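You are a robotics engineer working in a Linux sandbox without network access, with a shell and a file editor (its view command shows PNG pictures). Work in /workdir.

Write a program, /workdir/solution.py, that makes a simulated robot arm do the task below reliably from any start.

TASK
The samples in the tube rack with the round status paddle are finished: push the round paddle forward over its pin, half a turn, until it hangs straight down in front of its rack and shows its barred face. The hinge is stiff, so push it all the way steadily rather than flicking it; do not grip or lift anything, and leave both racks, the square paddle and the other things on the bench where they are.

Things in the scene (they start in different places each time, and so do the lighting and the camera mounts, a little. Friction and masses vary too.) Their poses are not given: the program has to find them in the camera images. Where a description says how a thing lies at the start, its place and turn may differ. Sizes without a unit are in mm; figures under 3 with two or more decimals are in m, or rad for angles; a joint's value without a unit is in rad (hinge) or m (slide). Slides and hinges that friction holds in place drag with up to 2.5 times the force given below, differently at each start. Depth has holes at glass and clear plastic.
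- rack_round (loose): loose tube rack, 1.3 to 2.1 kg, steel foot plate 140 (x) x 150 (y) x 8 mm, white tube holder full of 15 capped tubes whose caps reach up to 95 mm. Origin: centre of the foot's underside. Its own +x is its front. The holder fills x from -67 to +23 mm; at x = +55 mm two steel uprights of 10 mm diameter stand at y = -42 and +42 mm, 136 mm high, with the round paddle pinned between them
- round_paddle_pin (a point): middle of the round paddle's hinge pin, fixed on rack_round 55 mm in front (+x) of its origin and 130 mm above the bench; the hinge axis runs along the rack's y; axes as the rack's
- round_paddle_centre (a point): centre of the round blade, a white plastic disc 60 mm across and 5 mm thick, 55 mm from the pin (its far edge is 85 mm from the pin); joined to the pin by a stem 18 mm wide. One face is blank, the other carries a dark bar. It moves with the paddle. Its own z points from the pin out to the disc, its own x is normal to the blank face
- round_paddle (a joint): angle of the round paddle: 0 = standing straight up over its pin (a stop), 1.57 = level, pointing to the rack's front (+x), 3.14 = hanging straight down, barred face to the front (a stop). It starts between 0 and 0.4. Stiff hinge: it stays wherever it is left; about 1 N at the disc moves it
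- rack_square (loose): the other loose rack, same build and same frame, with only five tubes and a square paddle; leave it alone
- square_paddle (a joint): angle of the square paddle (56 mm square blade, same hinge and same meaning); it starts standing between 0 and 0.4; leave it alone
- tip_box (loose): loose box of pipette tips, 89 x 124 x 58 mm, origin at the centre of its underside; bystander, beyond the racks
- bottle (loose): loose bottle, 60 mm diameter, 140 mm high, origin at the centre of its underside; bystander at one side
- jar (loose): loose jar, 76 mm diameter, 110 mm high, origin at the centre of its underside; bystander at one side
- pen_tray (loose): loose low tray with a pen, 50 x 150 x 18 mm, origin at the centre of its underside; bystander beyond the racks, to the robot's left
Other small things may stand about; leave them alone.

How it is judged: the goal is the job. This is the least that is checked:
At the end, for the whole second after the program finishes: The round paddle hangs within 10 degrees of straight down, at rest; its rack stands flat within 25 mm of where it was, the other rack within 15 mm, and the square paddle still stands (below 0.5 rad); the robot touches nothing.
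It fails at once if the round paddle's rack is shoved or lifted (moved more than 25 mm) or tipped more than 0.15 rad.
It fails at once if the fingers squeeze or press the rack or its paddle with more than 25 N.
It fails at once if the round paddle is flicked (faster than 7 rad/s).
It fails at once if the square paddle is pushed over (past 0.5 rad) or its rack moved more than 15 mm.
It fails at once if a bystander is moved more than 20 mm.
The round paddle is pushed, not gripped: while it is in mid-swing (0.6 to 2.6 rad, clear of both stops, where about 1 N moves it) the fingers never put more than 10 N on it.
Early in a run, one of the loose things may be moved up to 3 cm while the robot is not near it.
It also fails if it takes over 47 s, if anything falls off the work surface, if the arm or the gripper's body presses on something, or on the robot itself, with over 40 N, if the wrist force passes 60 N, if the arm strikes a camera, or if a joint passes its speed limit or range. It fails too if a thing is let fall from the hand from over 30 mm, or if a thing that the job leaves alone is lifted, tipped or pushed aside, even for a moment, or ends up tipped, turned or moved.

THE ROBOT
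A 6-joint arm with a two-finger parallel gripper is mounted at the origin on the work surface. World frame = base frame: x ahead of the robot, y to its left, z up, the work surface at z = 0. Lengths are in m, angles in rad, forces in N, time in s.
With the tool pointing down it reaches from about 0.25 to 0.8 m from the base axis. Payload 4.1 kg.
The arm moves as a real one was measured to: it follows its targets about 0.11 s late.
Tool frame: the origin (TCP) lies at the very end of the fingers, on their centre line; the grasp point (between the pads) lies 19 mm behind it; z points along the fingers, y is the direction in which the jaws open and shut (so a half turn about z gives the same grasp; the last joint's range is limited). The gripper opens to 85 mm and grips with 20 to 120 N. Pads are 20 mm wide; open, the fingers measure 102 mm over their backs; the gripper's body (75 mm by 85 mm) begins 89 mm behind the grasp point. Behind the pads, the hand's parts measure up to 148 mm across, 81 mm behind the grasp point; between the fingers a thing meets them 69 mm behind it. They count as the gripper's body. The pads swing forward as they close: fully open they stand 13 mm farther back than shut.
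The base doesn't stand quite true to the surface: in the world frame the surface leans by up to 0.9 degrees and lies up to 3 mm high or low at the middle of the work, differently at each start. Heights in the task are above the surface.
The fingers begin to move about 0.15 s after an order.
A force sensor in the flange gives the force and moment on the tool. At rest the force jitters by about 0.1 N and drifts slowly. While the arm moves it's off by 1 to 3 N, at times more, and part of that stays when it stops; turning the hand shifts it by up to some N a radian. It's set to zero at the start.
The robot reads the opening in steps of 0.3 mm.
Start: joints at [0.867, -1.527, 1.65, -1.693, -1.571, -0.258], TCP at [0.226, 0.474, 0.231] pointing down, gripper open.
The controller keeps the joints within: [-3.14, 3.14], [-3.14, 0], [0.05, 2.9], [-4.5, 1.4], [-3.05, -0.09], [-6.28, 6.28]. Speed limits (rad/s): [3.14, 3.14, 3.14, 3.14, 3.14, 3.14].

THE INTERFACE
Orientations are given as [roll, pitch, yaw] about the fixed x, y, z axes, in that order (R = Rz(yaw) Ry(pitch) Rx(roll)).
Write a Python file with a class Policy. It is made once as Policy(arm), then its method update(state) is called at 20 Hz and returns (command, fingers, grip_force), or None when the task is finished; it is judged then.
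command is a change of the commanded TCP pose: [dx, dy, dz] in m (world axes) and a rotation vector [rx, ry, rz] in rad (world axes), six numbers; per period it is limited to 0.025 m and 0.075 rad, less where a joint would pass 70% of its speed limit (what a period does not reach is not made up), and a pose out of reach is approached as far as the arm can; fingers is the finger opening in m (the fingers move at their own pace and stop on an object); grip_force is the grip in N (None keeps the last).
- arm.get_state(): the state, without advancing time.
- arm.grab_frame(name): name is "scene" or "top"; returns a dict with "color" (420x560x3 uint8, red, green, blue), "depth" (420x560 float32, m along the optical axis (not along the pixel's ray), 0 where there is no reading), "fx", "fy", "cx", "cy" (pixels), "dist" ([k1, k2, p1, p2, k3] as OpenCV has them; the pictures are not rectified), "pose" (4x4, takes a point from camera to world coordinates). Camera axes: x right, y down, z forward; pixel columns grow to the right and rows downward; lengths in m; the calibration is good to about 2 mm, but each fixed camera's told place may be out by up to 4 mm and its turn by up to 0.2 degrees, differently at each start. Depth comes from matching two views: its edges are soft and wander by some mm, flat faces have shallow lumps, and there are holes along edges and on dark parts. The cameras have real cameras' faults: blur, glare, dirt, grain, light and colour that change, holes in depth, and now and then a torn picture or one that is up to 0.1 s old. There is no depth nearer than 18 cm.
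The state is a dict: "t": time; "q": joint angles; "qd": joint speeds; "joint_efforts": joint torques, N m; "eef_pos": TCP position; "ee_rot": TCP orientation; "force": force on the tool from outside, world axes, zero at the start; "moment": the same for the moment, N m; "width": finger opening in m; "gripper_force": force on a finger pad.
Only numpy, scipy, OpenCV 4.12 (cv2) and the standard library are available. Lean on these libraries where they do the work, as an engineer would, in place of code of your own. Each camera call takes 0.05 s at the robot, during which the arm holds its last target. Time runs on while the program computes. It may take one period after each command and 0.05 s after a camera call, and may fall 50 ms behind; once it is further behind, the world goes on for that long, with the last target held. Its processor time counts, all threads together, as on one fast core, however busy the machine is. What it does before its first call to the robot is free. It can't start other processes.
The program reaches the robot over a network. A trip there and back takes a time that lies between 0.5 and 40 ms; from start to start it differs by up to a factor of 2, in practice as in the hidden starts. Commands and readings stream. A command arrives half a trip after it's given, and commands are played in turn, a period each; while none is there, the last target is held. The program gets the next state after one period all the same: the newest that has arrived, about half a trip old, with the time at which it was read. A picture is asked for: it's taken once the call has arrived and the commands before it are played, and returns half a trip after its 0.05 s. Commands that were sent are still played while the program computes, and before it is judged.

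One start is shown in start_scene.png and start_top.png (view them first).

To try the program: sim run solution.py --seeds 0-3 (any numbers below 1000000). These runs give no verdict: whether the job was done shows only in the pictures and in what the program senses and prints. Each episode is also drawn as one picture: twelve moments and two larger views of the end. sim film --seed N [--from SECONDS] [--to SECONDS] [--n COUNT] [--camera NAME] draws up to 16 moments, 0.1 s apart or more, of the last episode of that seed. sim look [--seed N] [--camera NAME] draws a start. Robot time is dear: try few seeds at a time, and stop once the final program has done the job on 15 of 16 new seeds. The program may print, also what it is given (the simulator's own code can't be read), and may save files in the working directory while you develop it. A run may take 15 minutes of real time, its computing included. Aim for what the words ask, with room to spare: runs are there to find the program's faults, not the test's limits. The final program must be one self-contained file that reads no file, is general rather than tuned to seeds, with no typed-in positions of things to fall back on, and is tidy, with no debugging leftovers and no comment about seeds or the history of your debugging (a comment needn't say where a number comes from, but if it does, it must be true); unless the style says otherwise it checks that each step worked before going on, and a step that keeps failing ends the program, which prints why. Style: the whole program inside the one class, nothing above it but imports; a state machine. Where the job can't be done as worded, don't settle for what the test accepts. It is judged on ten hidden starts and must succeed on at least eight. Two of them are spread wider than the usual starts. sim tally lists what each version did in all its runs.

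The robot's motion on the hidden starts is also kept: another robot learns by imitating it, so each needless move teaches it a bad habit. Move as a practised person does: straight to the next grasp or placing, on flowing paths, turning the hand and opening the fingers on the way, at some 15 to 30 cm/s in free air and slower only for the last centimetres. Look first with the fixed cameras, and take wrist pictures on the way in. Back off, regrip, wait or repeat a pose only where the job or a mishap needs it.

View /workdir/start_scene.png

View /workdir/start_top.png

```bash
cd /workdir; ls -la; sim --help; sim run --help; sim look --help; sim film --help; python3 -V; nproc
```

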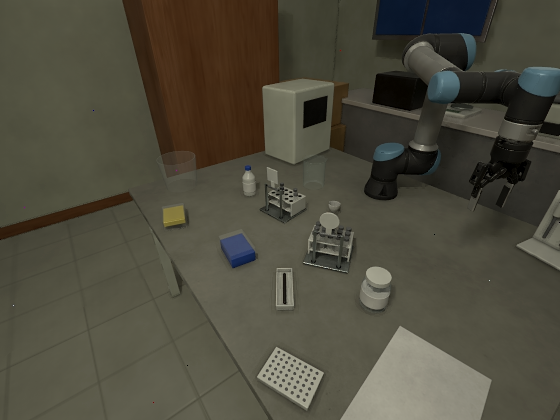

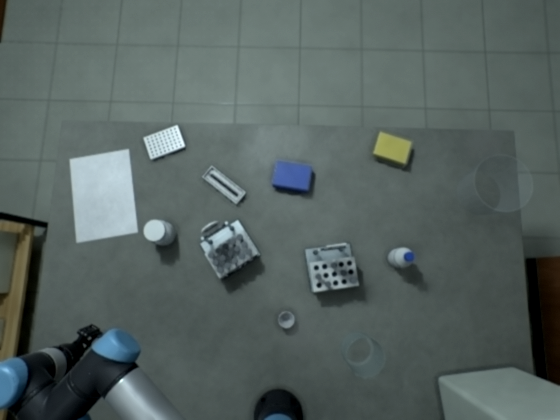

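```text
total 464
drwxr-xr-x  3 agent agent   4096 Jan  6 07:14 .
drwxr-xr-x 23 root  root    4096 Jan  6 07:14 ..
drwxr-xr-x  2 agent agent   4096 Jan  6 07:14 pics
-rw-r--r--  1 agent agent 217958 Jan  1  1970 start_scene.png
-rw-r--r--  1 agent agent 238705 Jan  1  1970 start_top.png
usage: sim [-h] {run,look,film,tally} ...

positional arguments:
  {run,look,film,tally}

options:
  -h, --help            show this help message and exit
usage: sim run [-h] [--seeds SEEDS] [--film] program

positional arguments:
  program

options:
  -h, --help     show this help message and exit
  --seeds SEEDS
  --film
usage: sim look [-h] [--seed SEED] [--camera CAMERA]

options:
  -h, --help       show this help message and exit
  --seed SEED
  --camera CAMERA
usage: sim film [-h] [--seed SEED] [--from START] [--to STOP] [--n N]
                [--camera CAMERA]

options:
  -h, --help       show this help message and exit
  --seed SEED
  --from START
  --to STOP
  --n N
  --camera CAMERA
Python 3.13.15
4
```

```bash
cd /workdir; mkdir -p data; cat > cap.py <<'E'
import numpy as np, pickle, os, glob
class Policy:
    def __init__(s, arm):
        s.arm=arm
    def update(s, st):
        fr=[(n,s.arm.grab_frame(n)) for n in ["top","scene"]*3]
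        k=len(glob.glob('/workdir/data/c*.pkl'))
        pickle.dump((st,fr),open('/workdir/data/c%02d.pkl'%k,'wb'))
        print(k, st, s.arm.get_state()['t'])
        for n,f in fr[:2]: print(n,{a:b for a,b in f.items() if a not in('color','depth')})
        return None
E
sim run cap.py --seeds 0-1; ls data pics; python3 -c "import matplotlib"
```

```text
seed 0: ran (1.62 s)
  peaks (forces smoothed over 0.04 s; joint_speed as a share of its limit): {'wrist_N': 0.02, 'joint_speed': 0.0}
  printed:
    1 {'t': 0.0, 'q': array([ 0.866904, -1.527096,  1.649604, -1.6932  , -1.5708  , -0.258108]), 'qd': array([ 7.02526767e-04, -1.43408859e-04, -1.14410771e-03, -3.18919016e-04,
           -4.74678740e-04,  9.02883107e-05]), 'joint_efforts': array([-2.00786965e-02, -2.49947805e+01, -2.29351852e+01, -2.54514889e+00,
           -9.35551444e-03,  1.35856951e-02]), 'eef_pos': array([0.22636015, 0.47367826, 0.23115472]), 'ee_rot': array([-3.14156958e+00,  1.01808525e-04,  1.12501200e+00]), 'force': array([0., 0., 0.]), 'moment': array([-7.61587444e-05, -1.07157786e-03,  6.48208594e-04]), 'gripper_force': 0.0, 'width': 0.08532400000000001} 0.3167
    top {'fx': 384.58, 'fy': 384.58, 'cx': 279.5, 'cy': 209.5, 'dist': array([-0.05,  0.06,  0.  ,  0.  ,  0.  ]), 'pose': array([[-0.00587675, -0.98343624,  0.18115909,  0.40482559],
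           [-0.99996217,  0.00694112,  0.0052419 , -0.01864873],
           [-0.00641252, -0.18112144, -0.98343983,  1.25314253],
           [ 0.        ,  0.        ,  0.        ,  1.        ]])}
    scene {'fx': 290.65555555555557, 'fy': 290.65555555555557, 'cx': 279.5, 'cy': 209.5, 'dist': array([ 0.001 , -0.0002,  0.    ,  0.    ,  0.    ]), 'pose': array([[-0.82173146,  0.31699114, -0.47357579,  1.07475227],
           [ 0.56974332,  0.47483699, -0.67076254,  0.67708711],
           [ 0.01224552, -0.82100332, -0.57079207,  0.69440898],
           [ 0.        ,  0.        ,  0.        ,  1.        ]])}
seed 1: ran (1.63 s)
  peaks (forces smoothed over 0.04 s; joint_speed as a share of its limit): {'wrist_N': 0.02, 'joint_speed': 0.0}
  printed:
    0 {'t': 0.0, 'q': array([ 0.866904, -1.527096,  1.649604, -1.6932  , -1.5708  , -0.258096]), 'qd': array([-1.29453120e-04, -1.89745024e-05, -8.22895361e-04, -7.37587127e-04,
            8.39884151e-04,  1.41291968e-03]), 'joint_efforts': array([-3.37442496e-01, -2.44307863e+01, -2.29794011e+01, -2.56498424e+00,
            2.26626154e-02,  3.16557684e-02]), 'eef_pos': array([0.22636015, 0.47367826, 0.23115472]), 'ee_rot': array([-3.14156958e+00,  1.01808801e-04,  1.12500000e+00]), 'force': array([0., 0., 0.]), 'moment': array([0.0124202 , 0.00827965, 0.00468007]), 'gripper_force': 0.0, 'width': 0.08532400000000001} 0.3333
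    top {'fx': 384.58, 'fy': 384.58, 'cx': 279.5, 'cy': 209.5, 'dist': array([-0.05,  0.06,  0.  ,  0.  ,  0.  ]), 'pose': array([[-0.01993238, -0.98396483,  0.17724534,  0.40530416],
           [-0.99979903,  0.01999689, -0.00142252,  0.00267958],
           [-0.00214464, -0.17723807, -0.98416567,  1.27562398],
           [ 0.        ,  0.        ,  0.        ,  1.        ]])}
    scene {'fx': 290.65555555555557, 'fy': 290.65555555555557, 'cx': 279.5, 'cy': 209.5, 'dist': array([ 0.001 , -0.0002,  0.    ,  0.    ,  0.    ]), 'pose': array([[-0.80713633,  0.31232974, -0.50098012,  1.08451728],
           [ 0.59015442,  0.44952762, -0.670554  ,  0.6613935 ],
           [ 0.01577045, -0.83688413, -0.54715285,  0.64313747],
           [ 0.        ,  0.        ,  0.        ,  1.        ]])}
2 run
data:
c00.pkl
c01.pkl

pics:
Traceback (most recent call last):
  File "<string>", line 1, in <module>
    import matplotlib
ModuleNotFoundError: No module named 'matplotlib'
```

```bash
cd /workdir; cat > cap.py <<'E'
import numpy as np, pickle
class Policy:
    def __init__(s, arm):
        s.arm=arm
    def update(s, st):
        fr=[(n,s.arm.grab_frame(n)) for n in ["top","scene"]*3]
        k=int(abs(fr[0][1]['pose'][0,3])*1e7)%100000
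        pickle.dump((st,fr),open('/workdir/data/k%05d.pkl'%k,'wb'))
        print('KEY k%05d'%k)
        return None
E
mv data/c01.pkl data/s00.pkl; mv data/c00.pkl data/s01.pkl
sim run cap.py --seeds 2-19 > cap.log; python3 - <<'E'
import re,os
t=open('/workdir/cap.log').read()
for s,k in re.findall(r'seed (\d+):.*?KEY (k\d+)',t,re.S): os.rename(f'/workdir/data/{k}.pkl',f'/workdir/data/s{int(s):02d}.pkl')
E
ls data pics; tail -5 cap.log
cat > v.py <<'E'
import pickle,glob,cv2,numpy as np
for cam,i in (('top',0),('scene',1)):
    ims=[]
    for f in sorted(glob.glob('data/s*.pkl')):
        st,fr=pickle.load(open(f,'rb'))
        im=fr[i][1]['color'][:,:,::-1]
        im=im[130:390,110:460] if cam=='top' else im[110:370,130:480]
        im=im.copy(); cv2.putText(im,f[5:8],(5,15),0,.5,(0,255,255))
        ims.append(im)
    cv2.imwrite(f'm_{cam}.png',np.vstack([np.hstack(ims[r*5:r*5+5]) for r in range(4)]))
E
python3 v.py
```

View /workdir/m_top.png

View /workdir/m_scene.png

```text
data:
s00.pkl
s01.pkl
s02.pkl
s03.pkl
s04.pkl
s05.pkl
s06.pkl
s07.pkl
s08.pkl
s09.pkl
s10.pkl
s11.pkl
s12.pkl
s13.pkl
s14.pkl
s15.pkl
s16.pkl
s17.pkl
s18.pkl
s19.pkl

pics:
seed 19: ran (1.63 s)
  peaks (forces smoothed over 0.04 s; joint_speed as a share of its limit): {'wrist_N': 0.02, 'joint_speed': 0.0}
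  printed:
    KEY k01838
18 run
```

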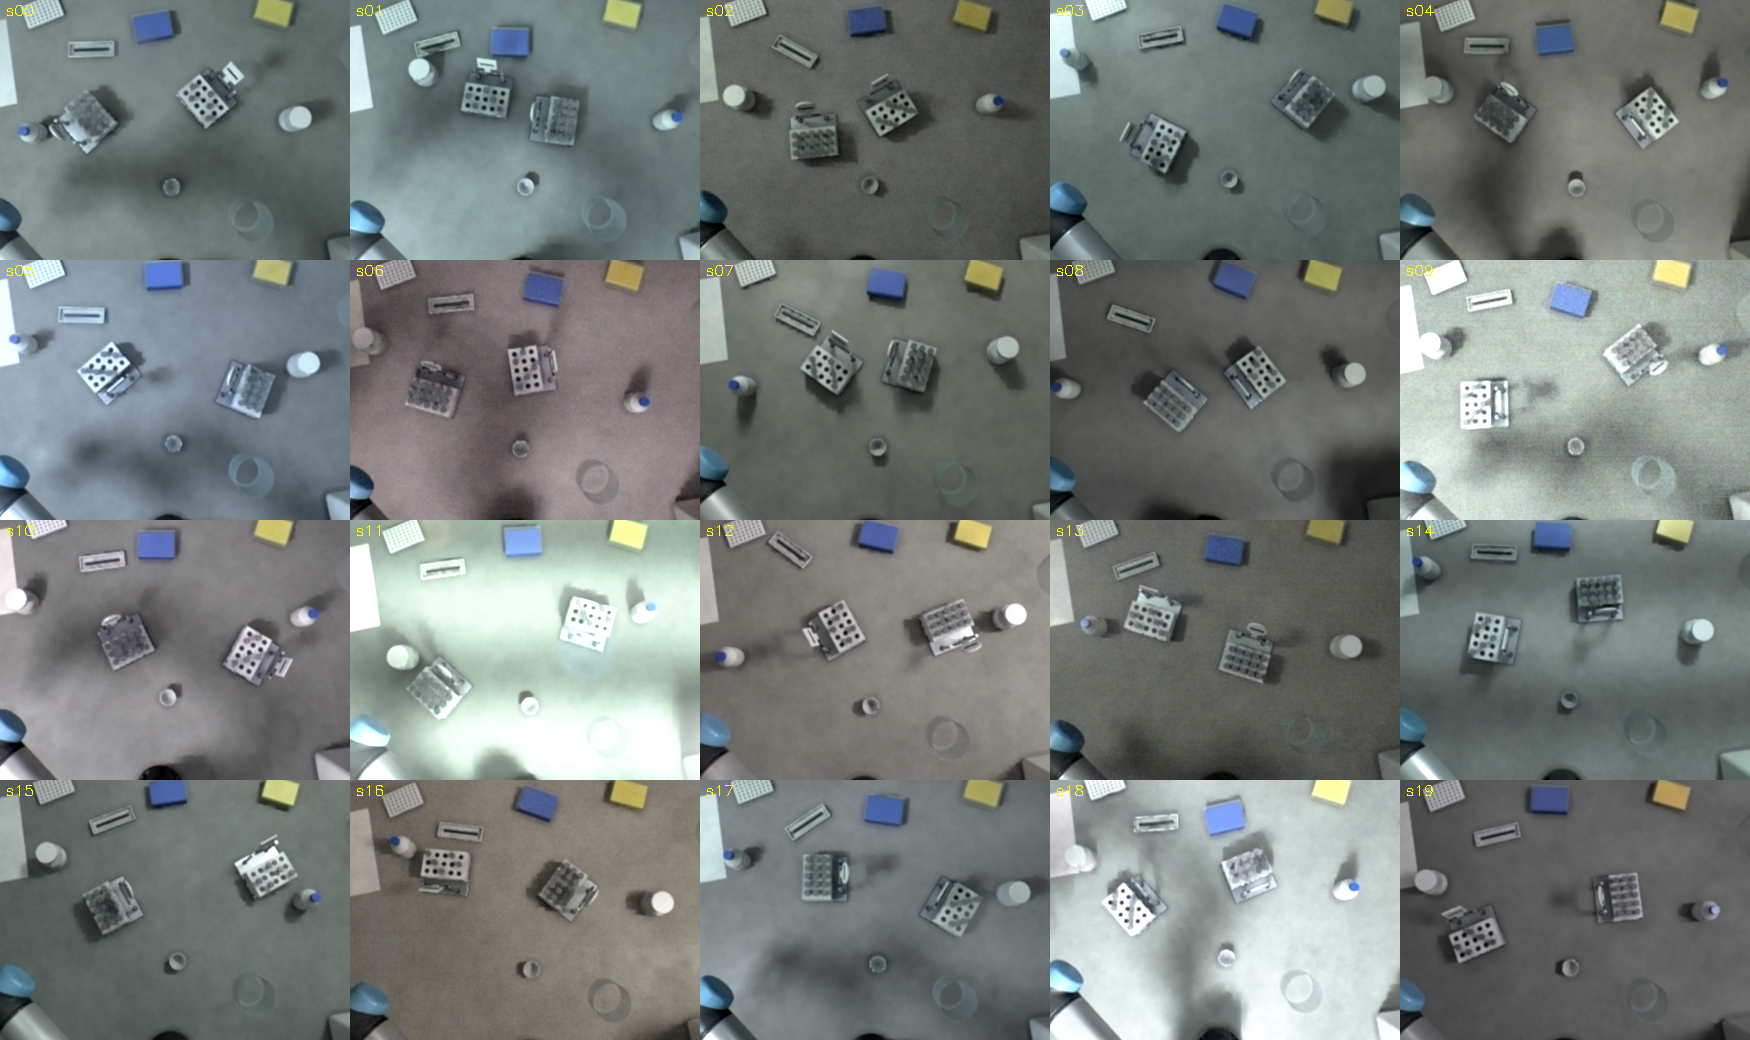

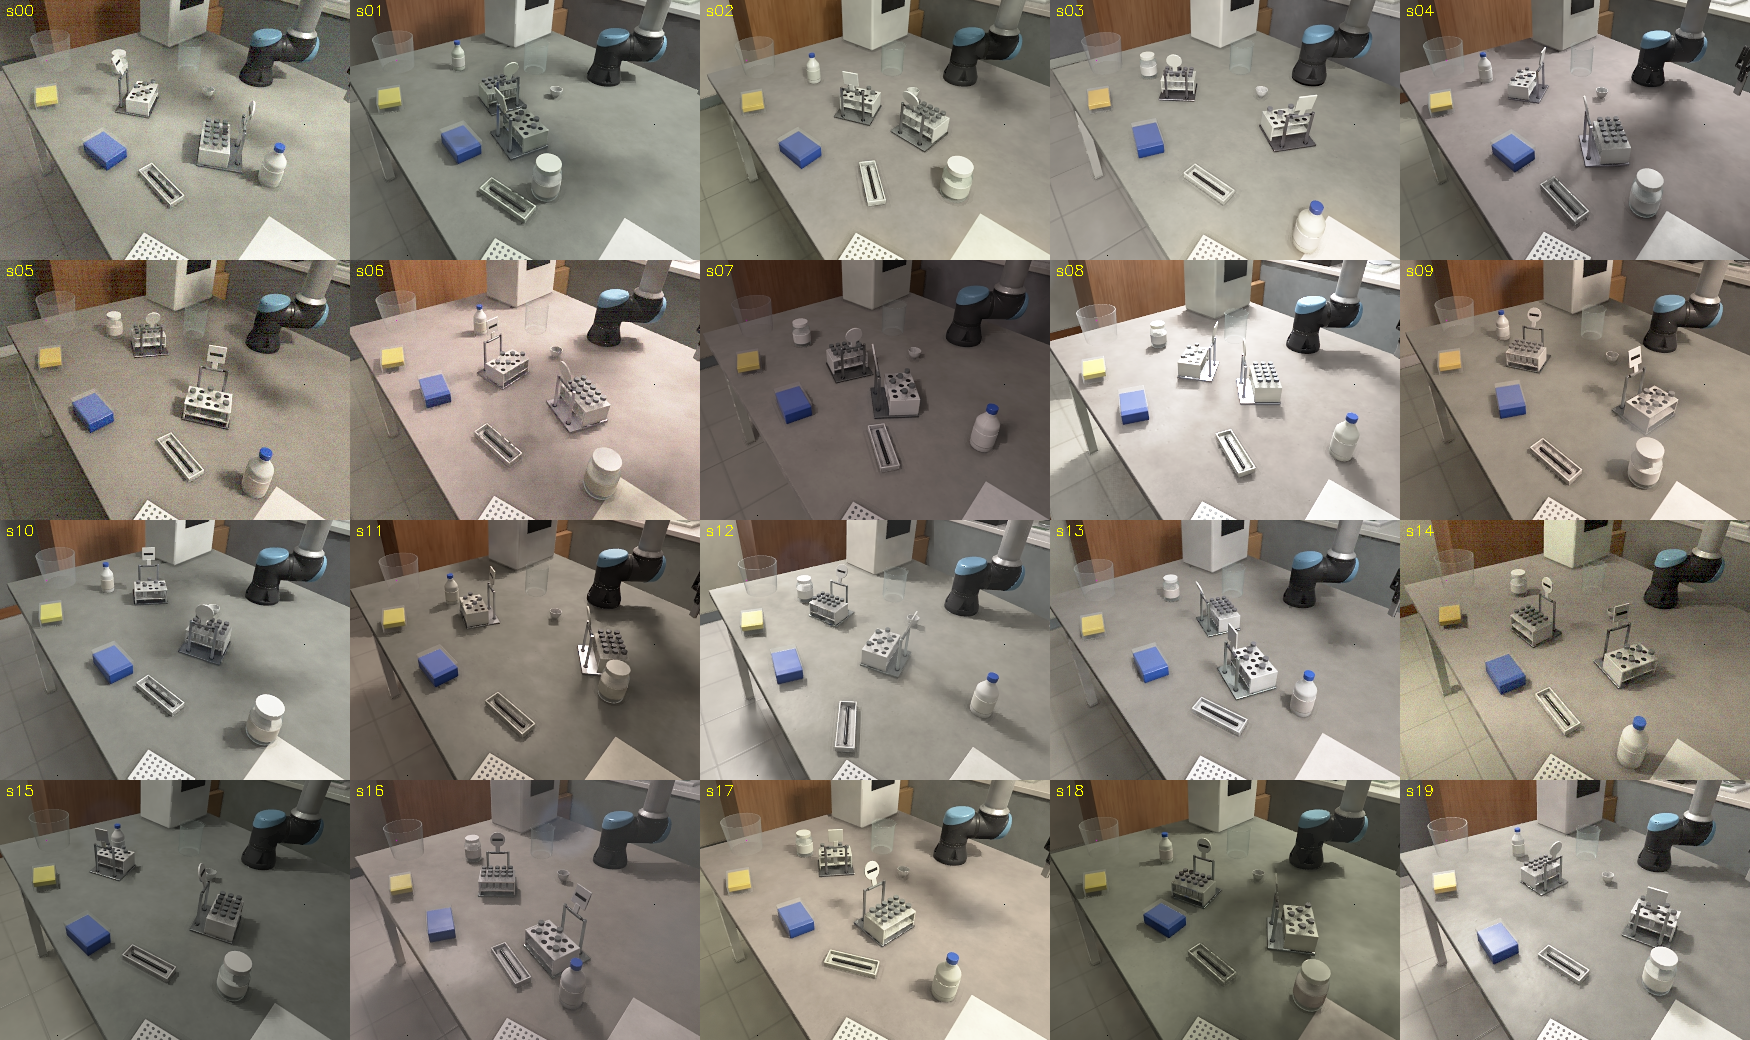

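```bash
cd /workdir; cat > v2.py <<'E'
import pickle,glob,cv2,numpy as np,sys
def cloud(f):
    u,v=np.meshgrid(np.arange(560.),np.arange(420.))
    K=np.array([[f['fx'],0,f['cx']],[0,f['fy'],f['cy']],[0,0,1]])
    r=cv2.undistortPoints(np.stack([u,v],-1).reshape(-1,1,2),K,f['dist']).reshape(420,560,2)
    p=np.dstack([r,np.ones((420,560))])*f['depth'][...,None]
    return p@f['pose'][:3,:3].T+f['pose'][:3,3]
if __name__=='__main__':
  rows=[]
  for s in sys.argv[1:]:
    st,fr=pickle.load(open(f'data/s{s}.pkl','rb'))
    for i in (0,1):
        sl=np.s_[190:310,115:435] if i==0 else np.s_[150:300,190:430]
        f=fr[i][1]; o=[f['color'][sl][:,:,::-1]]
        for j in (0,2):
            f=fr[i+j][1]
            z=cloud(f)[...,2]; c=cv2.applyColorMap(np.clip((z+.02)/.25*255,0,255).astype('u1'),cv2.COLORMAP_TURBO); c[f['depth']==0]=0
            o.append(c[sl])
        o=np.hstack(o); k=1920/o.shape[1]
        rows.append(cv2.resize(o,None,fx=k,fy=k,interpolation=cv2.INTER_NEAREST))
  cv2.imwrite('d.png',np.vstack(rows))
E
python3 v2.py 00 07 11
```

View /workdir/d.png

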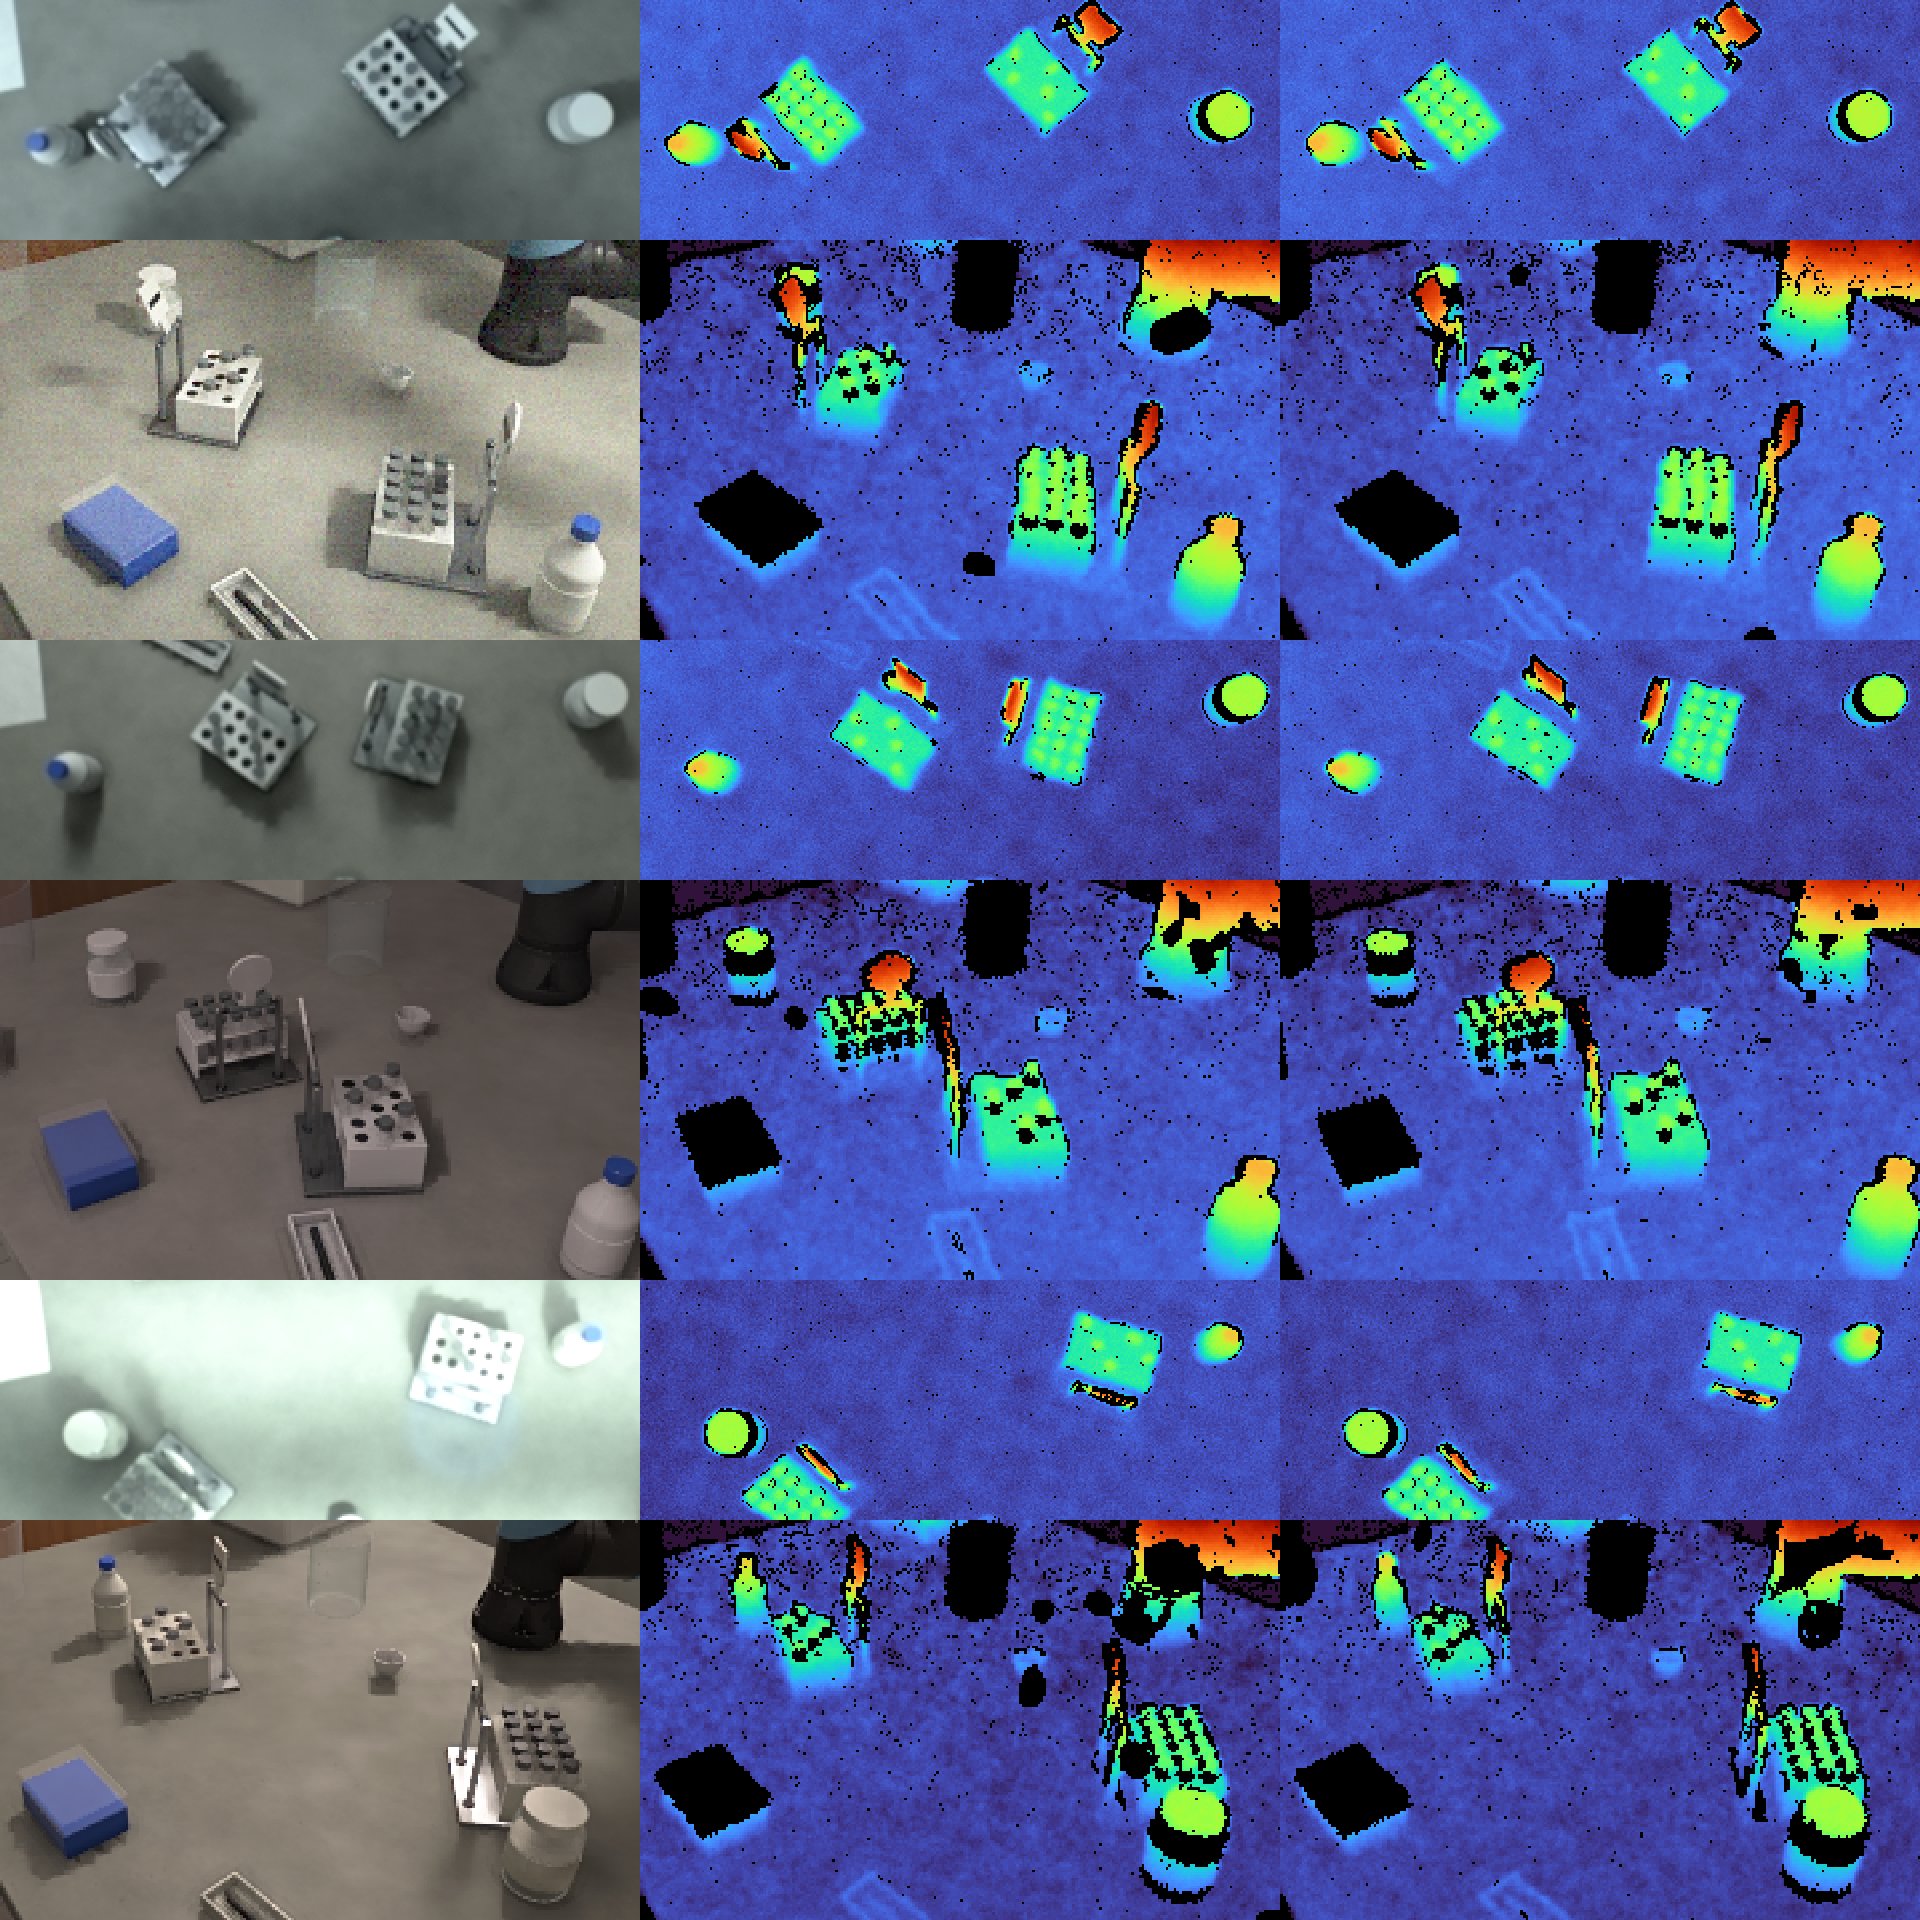

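```bash
cd /workdir; cat > p1.py <<'E'
import pickle,glob,cv2,numpy as np
from v2 import cloud
from scipy.optimize import least_squares
def plane(P,ok):
    q=P[::4,::4][ok[::4,::4]]
    q=q[(q[:,0]>.2)&(q[:,0]<.8)&(abs(q[:,1])<.45)&(abs(q[:,2])<.03)]
    A=np.c_[q[:,:2],np.ones(len(q))]; k=np.ones(len(q),bool)
    for t in (.012,.006,.004):
        c=np.linalg.lstsq(A[k],q[k,2],rcond=None)[0]; k=abs(A@c-q[:,2])<t
    return c
def racks(f):
    P=cloud(f); ok=f['depth']>0; c=plane(P,ok)
    h=P[...,2]-P[...,:2]@c[:2]-c[2]
    m=(ok&(h>.05)&(h<.105)).astype('u1')
    m=cv2.morphologyEx(m,cv2.MORPH_OPEN,np.ones((3,3)))
    n,l,s,_=cv2.connectedComponentsWithStats(m,connectivity=4)
    out=[]
    for i in range(1,n):
        if s[i,4]<700: continue
        q=P[l==i][:,:2]; (cx,cy),(a,b),ang=cv2.minAreaRect(q.astype('f4')*1000)
        if a>b: a,b,ang=b,a,ang+90
        if not(70<a<115 and 110<b<170): continue
        yaw=np.radians(ang); ce=np.array([cx,cy])/1000
        t=P[ok&(h>.12)&(h<.24)][:,:2]-ce; x=t@[np.cos(yaw),np.sin(yaw)]; y=t@[-np.sin(yaw),np.cos(yaw)]
        nf=((abs(x-.09)<.03)&(abs(y)<.05)).sum(); nb=((abs(x+.09)<.03)&(abs(y)<.05)).sum()
        if nb>nf: yaw+=np.pi
        o=ce+.022*np.array([np.cos(yaw),np.sin(yaw)])
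        hh=h[l==i]
        out.append(dict(o=o,yaw=yaw,a=a,b=b,nf=max(nf,nb),nb=min(nf,nb),med=np.median(hh),fr=(hh>.08).mean()))
    return sorted(out,key=lambda r:-r['fr']),c
if __name__=='__main__':
  acc=[[],[],[],[]]
  for fn in sorted(glob.glob('data/s*.pkl')):
    st,fr=pickle.load(open(fn,'rb'))
    R,c=racks(fr[0][1]); S=cloud(fr[1][1]); c2=plane(S,fr[1][1]['depth']>0)
    print(fn[5:8],'pl %.1f %.1f'%(c@[.5,0,1]*1e3,c2@[.5,0,1]*1e3),*['| (%.3f %.3f) %4.0f  %.0fx%.0f n%d/%d h%.3f f%.2f'%(*r['o'],np.degrees(r['yaw'])%360,r['a'],r['b'],r['nf'],r['nb'],r['med'],r['fr']) for r in R], 'd=%.3f'%np.linalg.norm(R[0]['o']-R[1]['o']) if len(R)>1 else '')
    for k,r in enumerate(R[:2]):
      for j,cc in ((0,c),(1,c2)):
        f=fr[j][1];P=cloud(f)[f['depth']>0]; d=P[:,:2]-r['o']; y=r['yaw']
        q=np.c_[d@[np.cos(y),np.sin(y)],d@[-np.sin(y),np.cos(y)],P[:,2]-P[:,:2]@cc[:2]-cc[2]]
        acc[k*2+j].append(q[(abs(q[:,0]-.1)<.2)&(abs(q[:,1])<.2)&(q[:,2]>.02)&(q[:,2]<.3)])
  rows=[]
  for k in range(2):
    q=np.vstack(acc[k]); ims=[]
    for a,b,sel,rg in ((0,1,q[:,2]>.05,(-.2,.2)),(0,2,abs(q[:,1])<.08,(-.05,.35))):
        H=np.histogram2d(q[sel,b],q[sel,a],bins=400,range=[rg,(-.1,.3)])[0][::-1]
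        im=cv2.resize(cv2.applyColorMap(np.clip(np.log1p(H)*90,0,255).astype('u1'),cv2.COLORMAP_INFERNO),None,fx=2,fy=2,interpolation=0)
        im[::100]=90; im[:,::100]=90; ims.append(im)
    rows.append(np.hstack(ims))
  cv2.imwrite('d.png',np.vstack(rows))
E
python3 p1.py
cat > idle.py <<'E'
import numpy as np, pickle
class Policy:
    def __init__(s, arm):
        s.arm=arm; s.fr=[]; s.n=0
    def update(s, st):
        if s.n%4==0: s.fr.append((st['t'],s.arm.grab_frame('top')))
        s.n+=1
        if st['t']<7: return np.zeros(6),0.085,None
        k=int(abs(s.fr[0][1]['pose'][0,3])*1e7)%100000
        pickle.dump(s.fr,open('/workdir/data/i%05d.pkl'%k,'wb')); print(k)
E
sim run idle.py --seeds 20-27 | grep -v peaks
cat > vi.py <<'E'
import pickle,glob,cv2,numpy as np
from v2 import cloud
for fn in sorted(glob.glob('data/i*.pkl')):
    fr=pickle.load(open(fn,'rb')); z0=cloud(fr[0][1])[...,2]; o=[]
    for t,f in fr:
        m=((abs(cloud(f)[...,2]-z0)>.012)&(f['depth']>0)&(fr[0][1]['depth']>0))[120:350,80:480].astype('u1')
        o.append('%.1f:%d'%(t,cv2.morphologyEx(m,cv2.MORPH_OPEN,np.ones((3,3))).sum()))
    print(fn,*o)
E
python3 vi.py
```

View /workdir/d.png

```text
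s00 pl 4.0 4.4 | (0.498 0.252)  133  93x146 n128/0 h0.076 f0.38 | (0.574 -0.133)  311  94x141 n229/0 h0.070 f0.13 d=0.392
s01 pl -7.3 -2.5 | (0.498 -0.108)   78  91x140 n88/0 h0.078 f0.41 | (0.586 0.111)  352  92x140 n145/0 h0.070 f0.13 d=0.236
s02 pl 0.9 -4.4 | (0.448 0.164)    9  90x141 n182/0 h0.077 f0.39 | (0.543 -0.073)   33  92x143 n158/0 h0.070 f0.12 d=0.256
s03 pl -1.5 -3.4 | (0.551 -0.256)   52  90x145 n85/0 h0.077 f0.40 | (0.398 0.209)   67  93x142 n199/0 h0.070 f0.13 d=0.490
s04 pl 0.1 6.2 | (0.523 0.218)  326  90x148 n94/0 h0.077 f0.40 | (0.514 -0.243)  126  97x140 n28/0 h0.070 f0.13 d=0.461
s05 pl -1.4 1.8 | (0.458 -0.251)   66  93x147 n85/0 h0.077 f0.41 | (0.515 0.185)  220  93x144 n15/0 h0.070 f0.13 d=0.439
s06 pl -0.6 4.9 | (0.465 0.255)  345  88x149 n103/0 h0.078 f0.44 | (0.539 -0.054)  280  91x143 n87/0 h0.071 f0.13 d=0.317
s07 pl -0.1 2.8 | (0.548 -0.113)   75  91x146 n147/0 h0.078 f0.41 | (0.542 0.132)  326  92x147 n146/0 h0.070 f0.14 d=0.245
s08 pl 3.7 -1.8 | (0.429 0.117)  321  91x142 n49/0 h0.077 f0.39 | (0.509 -0.134)  127  91x141 n47/0 h0.069 f0.12 d=0.264
s09 pl -3.3 -0.6 | (0.584 -0.215)  218  87x146 n170/0 h0.078 f0.45 | (0.434 0.274)  270  95x141 n85/0 h0.071 f0.14 d=0.512
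s10 pl 4.7 -0.3 | (0.469 0.122)   27  91x143 n107/0 h0.077 f0.39 | (0.428 -0.290)  241  88x142 n186/0 h0.070 f0.13 d=0.413
s11 pl -0.5 -3.2 | (0.344 0.270)  319  95x143 n56/0 h0.078 f0.44 | (0.546 -0.211)  163  92x141 n24/0 h0.070 f0.12 d=0.522
s12 pl -1.4 -2.7 | (0.541 -0.268)  203  91x146 n139/0 h0.078 f0.42 | (0.528 0.099)  119  93x144 n174/0 h0.070 f0.12 d=0.367
s13 pl 1.4 0.3 | (0.439 -0.083)  344  92x139 n163/0 h0.076 f0.36 | (0.576 0.219)  342  91x144 n49/0 h0.070 f0.13 d=0.332
s14 pl 2.3 -1.9 | (0.611 -0.107)  187  94x141 n66/0 h0.077 f0.38 | (0.475 0.229)  263  97x140 n62/0 h0.070 f0.15 d=0.362
s15 pl -5.4 -7.8 | (0.463 0.196)  299  90x141 n111/0 h0.077 f0.40 | (0.587 -0.301)   31  92x149 n90/14 h0.069 f0.14 d=0.513
s16 pl 4.7 0.4 | (0.535 -0.143)  230  89x147 n115/0 h0.076 f0.38 | (0.607 0.255)  173  91x145 n115/0 h0.070 f0.13 d=0.405
s17 pl 8.9 0.3 | (0.553 0.158)  273  92x141 n122/0 h0.077 f0.40 | (0.470 -0.244)   58  92x142 n36/0 h0.070 f0.13 d=0.410
s18 pl -3.9 -3.4 | (0.558 -0.084)  203  90x144 n18/0 h0.077 f0.39 | (0.452 0.286)  314  93x146 n17/0 h0.071 f0.13 d=0.386
s19 pl -3.4 1.4 | (0.515 -0.166)   97  90x141 n82/0 h0.077 f0.40 | (0.400 0.288)   22  91x143 n154/0 h0.069 f0.11 d=0.468
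seed 20: ran (8.31 s)
  printed:
    93740
seed 21: ran (8.41 s)
  printed:
    71943
seed 22: ran (8.31 s)
  printed:
    18639
seed 23: ran (8.3 s)
  printed:
    47000
seed 24: ran (8.4 s)
  printed:
    95266
seed 25: ran (8.3 s)
  printed:
    12871
seed 26: ran (8.3 s)
  printed:
    99573
seed 27: ran (8.39 s)
  printed:
    62980
seed 20 drawn, picture: /workdir/pics/film_28_20.png
seed 21 drawn, picture: /workdir/pics/film_28_21.png
seed 22 drawn, picture: /workdir/pics/film_28_22.png
seed 23 drawn, picture: /workdir/pics/film_28_23.png
seed 24 drawn, picture: /workdir/pics/film_28_24.png
seed 25 drawn, picture: /workdir/pics/film_28_25.png
seed 26 drawn, picture: /workdir/pics/film_28_26.png
seed 27 drawn, picture: /workdir/pics/film_28_27.png
8 run
data/i12871.pkl 0.0:0 0.2:24 0.5:9 0.8:40 1.0:45 1.3:24 1.5:72 1.8:27 2.0:55 2.3:28 2.5:18 2.8:21 3.0:62 3.3:75 3.5:30 3.8:9 4.1:21 4.3:59 4.6:21 4.8:18 5.1:15 5.3:36 5.6:27 5.8:32 6.1:27 6.3:29 6.6:36 6.8:33
data/i18639.pkl 0.0:0 0.3:0 0.5:9 0.8:72 1.0:26 1.3:12 1.6:18 1.8:17 2.1:9 2.4:12 2.6:27 2.9:0 3.1:47 3.4:38 3.7:15 3.9:68 4.2:70 4.4:49 4.7:9 5.0:25 5.2:54 5.5:12 5.8:9 6.0:21 6.3:9 6.5:45 6.8:38
data/i47000.pkl 0.0:0 0.2:39 0.5:27 0.8:43 1.0:48 1.3:9 1.5:12 1.8:44 2.0:51 2.3:57 2.5:33 2.8:51 3.0:39 3.3:15 3.5:0 3.8:24 4.1:26 4.3:9 4.6:64 4.8:9 5.1:40 5.3:32 5.6:18 5.8:18 6.1:37 6.3:18 6.6:33 6.8:25
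data/i62980.pkl 0.0:0 0.3:12 0.5:21 0.8:24 1.0:47 1.3:12 1.6:9 1.8:23 2.1:9 2.3:15 2.6:36 2.9:15 3.1:26 3.4:9 3.6:15 3.9:27 4.2:0 4.4:17 4.7:6 5.0:12 5.2:18 5.5:18 5.7:0 6.0:0 6.3:0 6.5:15 6.8:6 7.0:49
data/i71943.pkl 0.0:0 0.3:21 0.5:15 0.8:48 1.0:15 1.3:24 1.6:0 1.8:30 2.1:47 2.4:16 2.6:27 2.9:36 3.1:18 3.4:50 3.7:42 3.9:30 4.2:35 4.4:0 4.7:18 5.0:29 5.2:9 5.5:15 5.7:0 6.0:24 6.3:15 6.5:30 6.8:21 7.0:18
data/i93740.pkl 0.0:0 0.2:107 0.5:69 0.8:88 1.0:36 1.3:18 1.5:33 1.8:73 2.0:30 2.3:9 2.5:27 2.8:18 3.0:69 3.3:60 3.5:85 3.8:49 4.1:49 4.3:82 4.6:51 4.8:27 5.1:57 5.3:102 5.6:15 5.8:62 6.1:39 6.3:24 6.6:41 6.8:42
data/i95266.pkl 0.0:0 0.3:35 0.5:24 0.8:42 1.0:14 1.3:15 1.6:50 1.8:6 2.1:0 2.3:9 2.6:12 2.9:9 3.1:0 3.4:6 3.6:12 3.9:0 4.2:18 4.4:9 4.7:18 5.0:24 5.2:9 5.5:40 5.7:28 6.0:21 6.3:9 6.5:27 6.8:17 7.0:9
data/i99573.pkl 0.0:0 0.2:46 0.5:30 0.8:55 1.0:24 1.3:12 1.5:20 1.8:27 2.0:0 2.3:9 2.5:0 2.8:46 3.0:42 3.3:0 3.5:37 3.8:19 4.1:66 4.3:0 4.6:12 4.8:12 5.1:49 5.3:21 5.6:6 5.8:45 6.1:44 6.3:18 6.6:23 6.8:0
```

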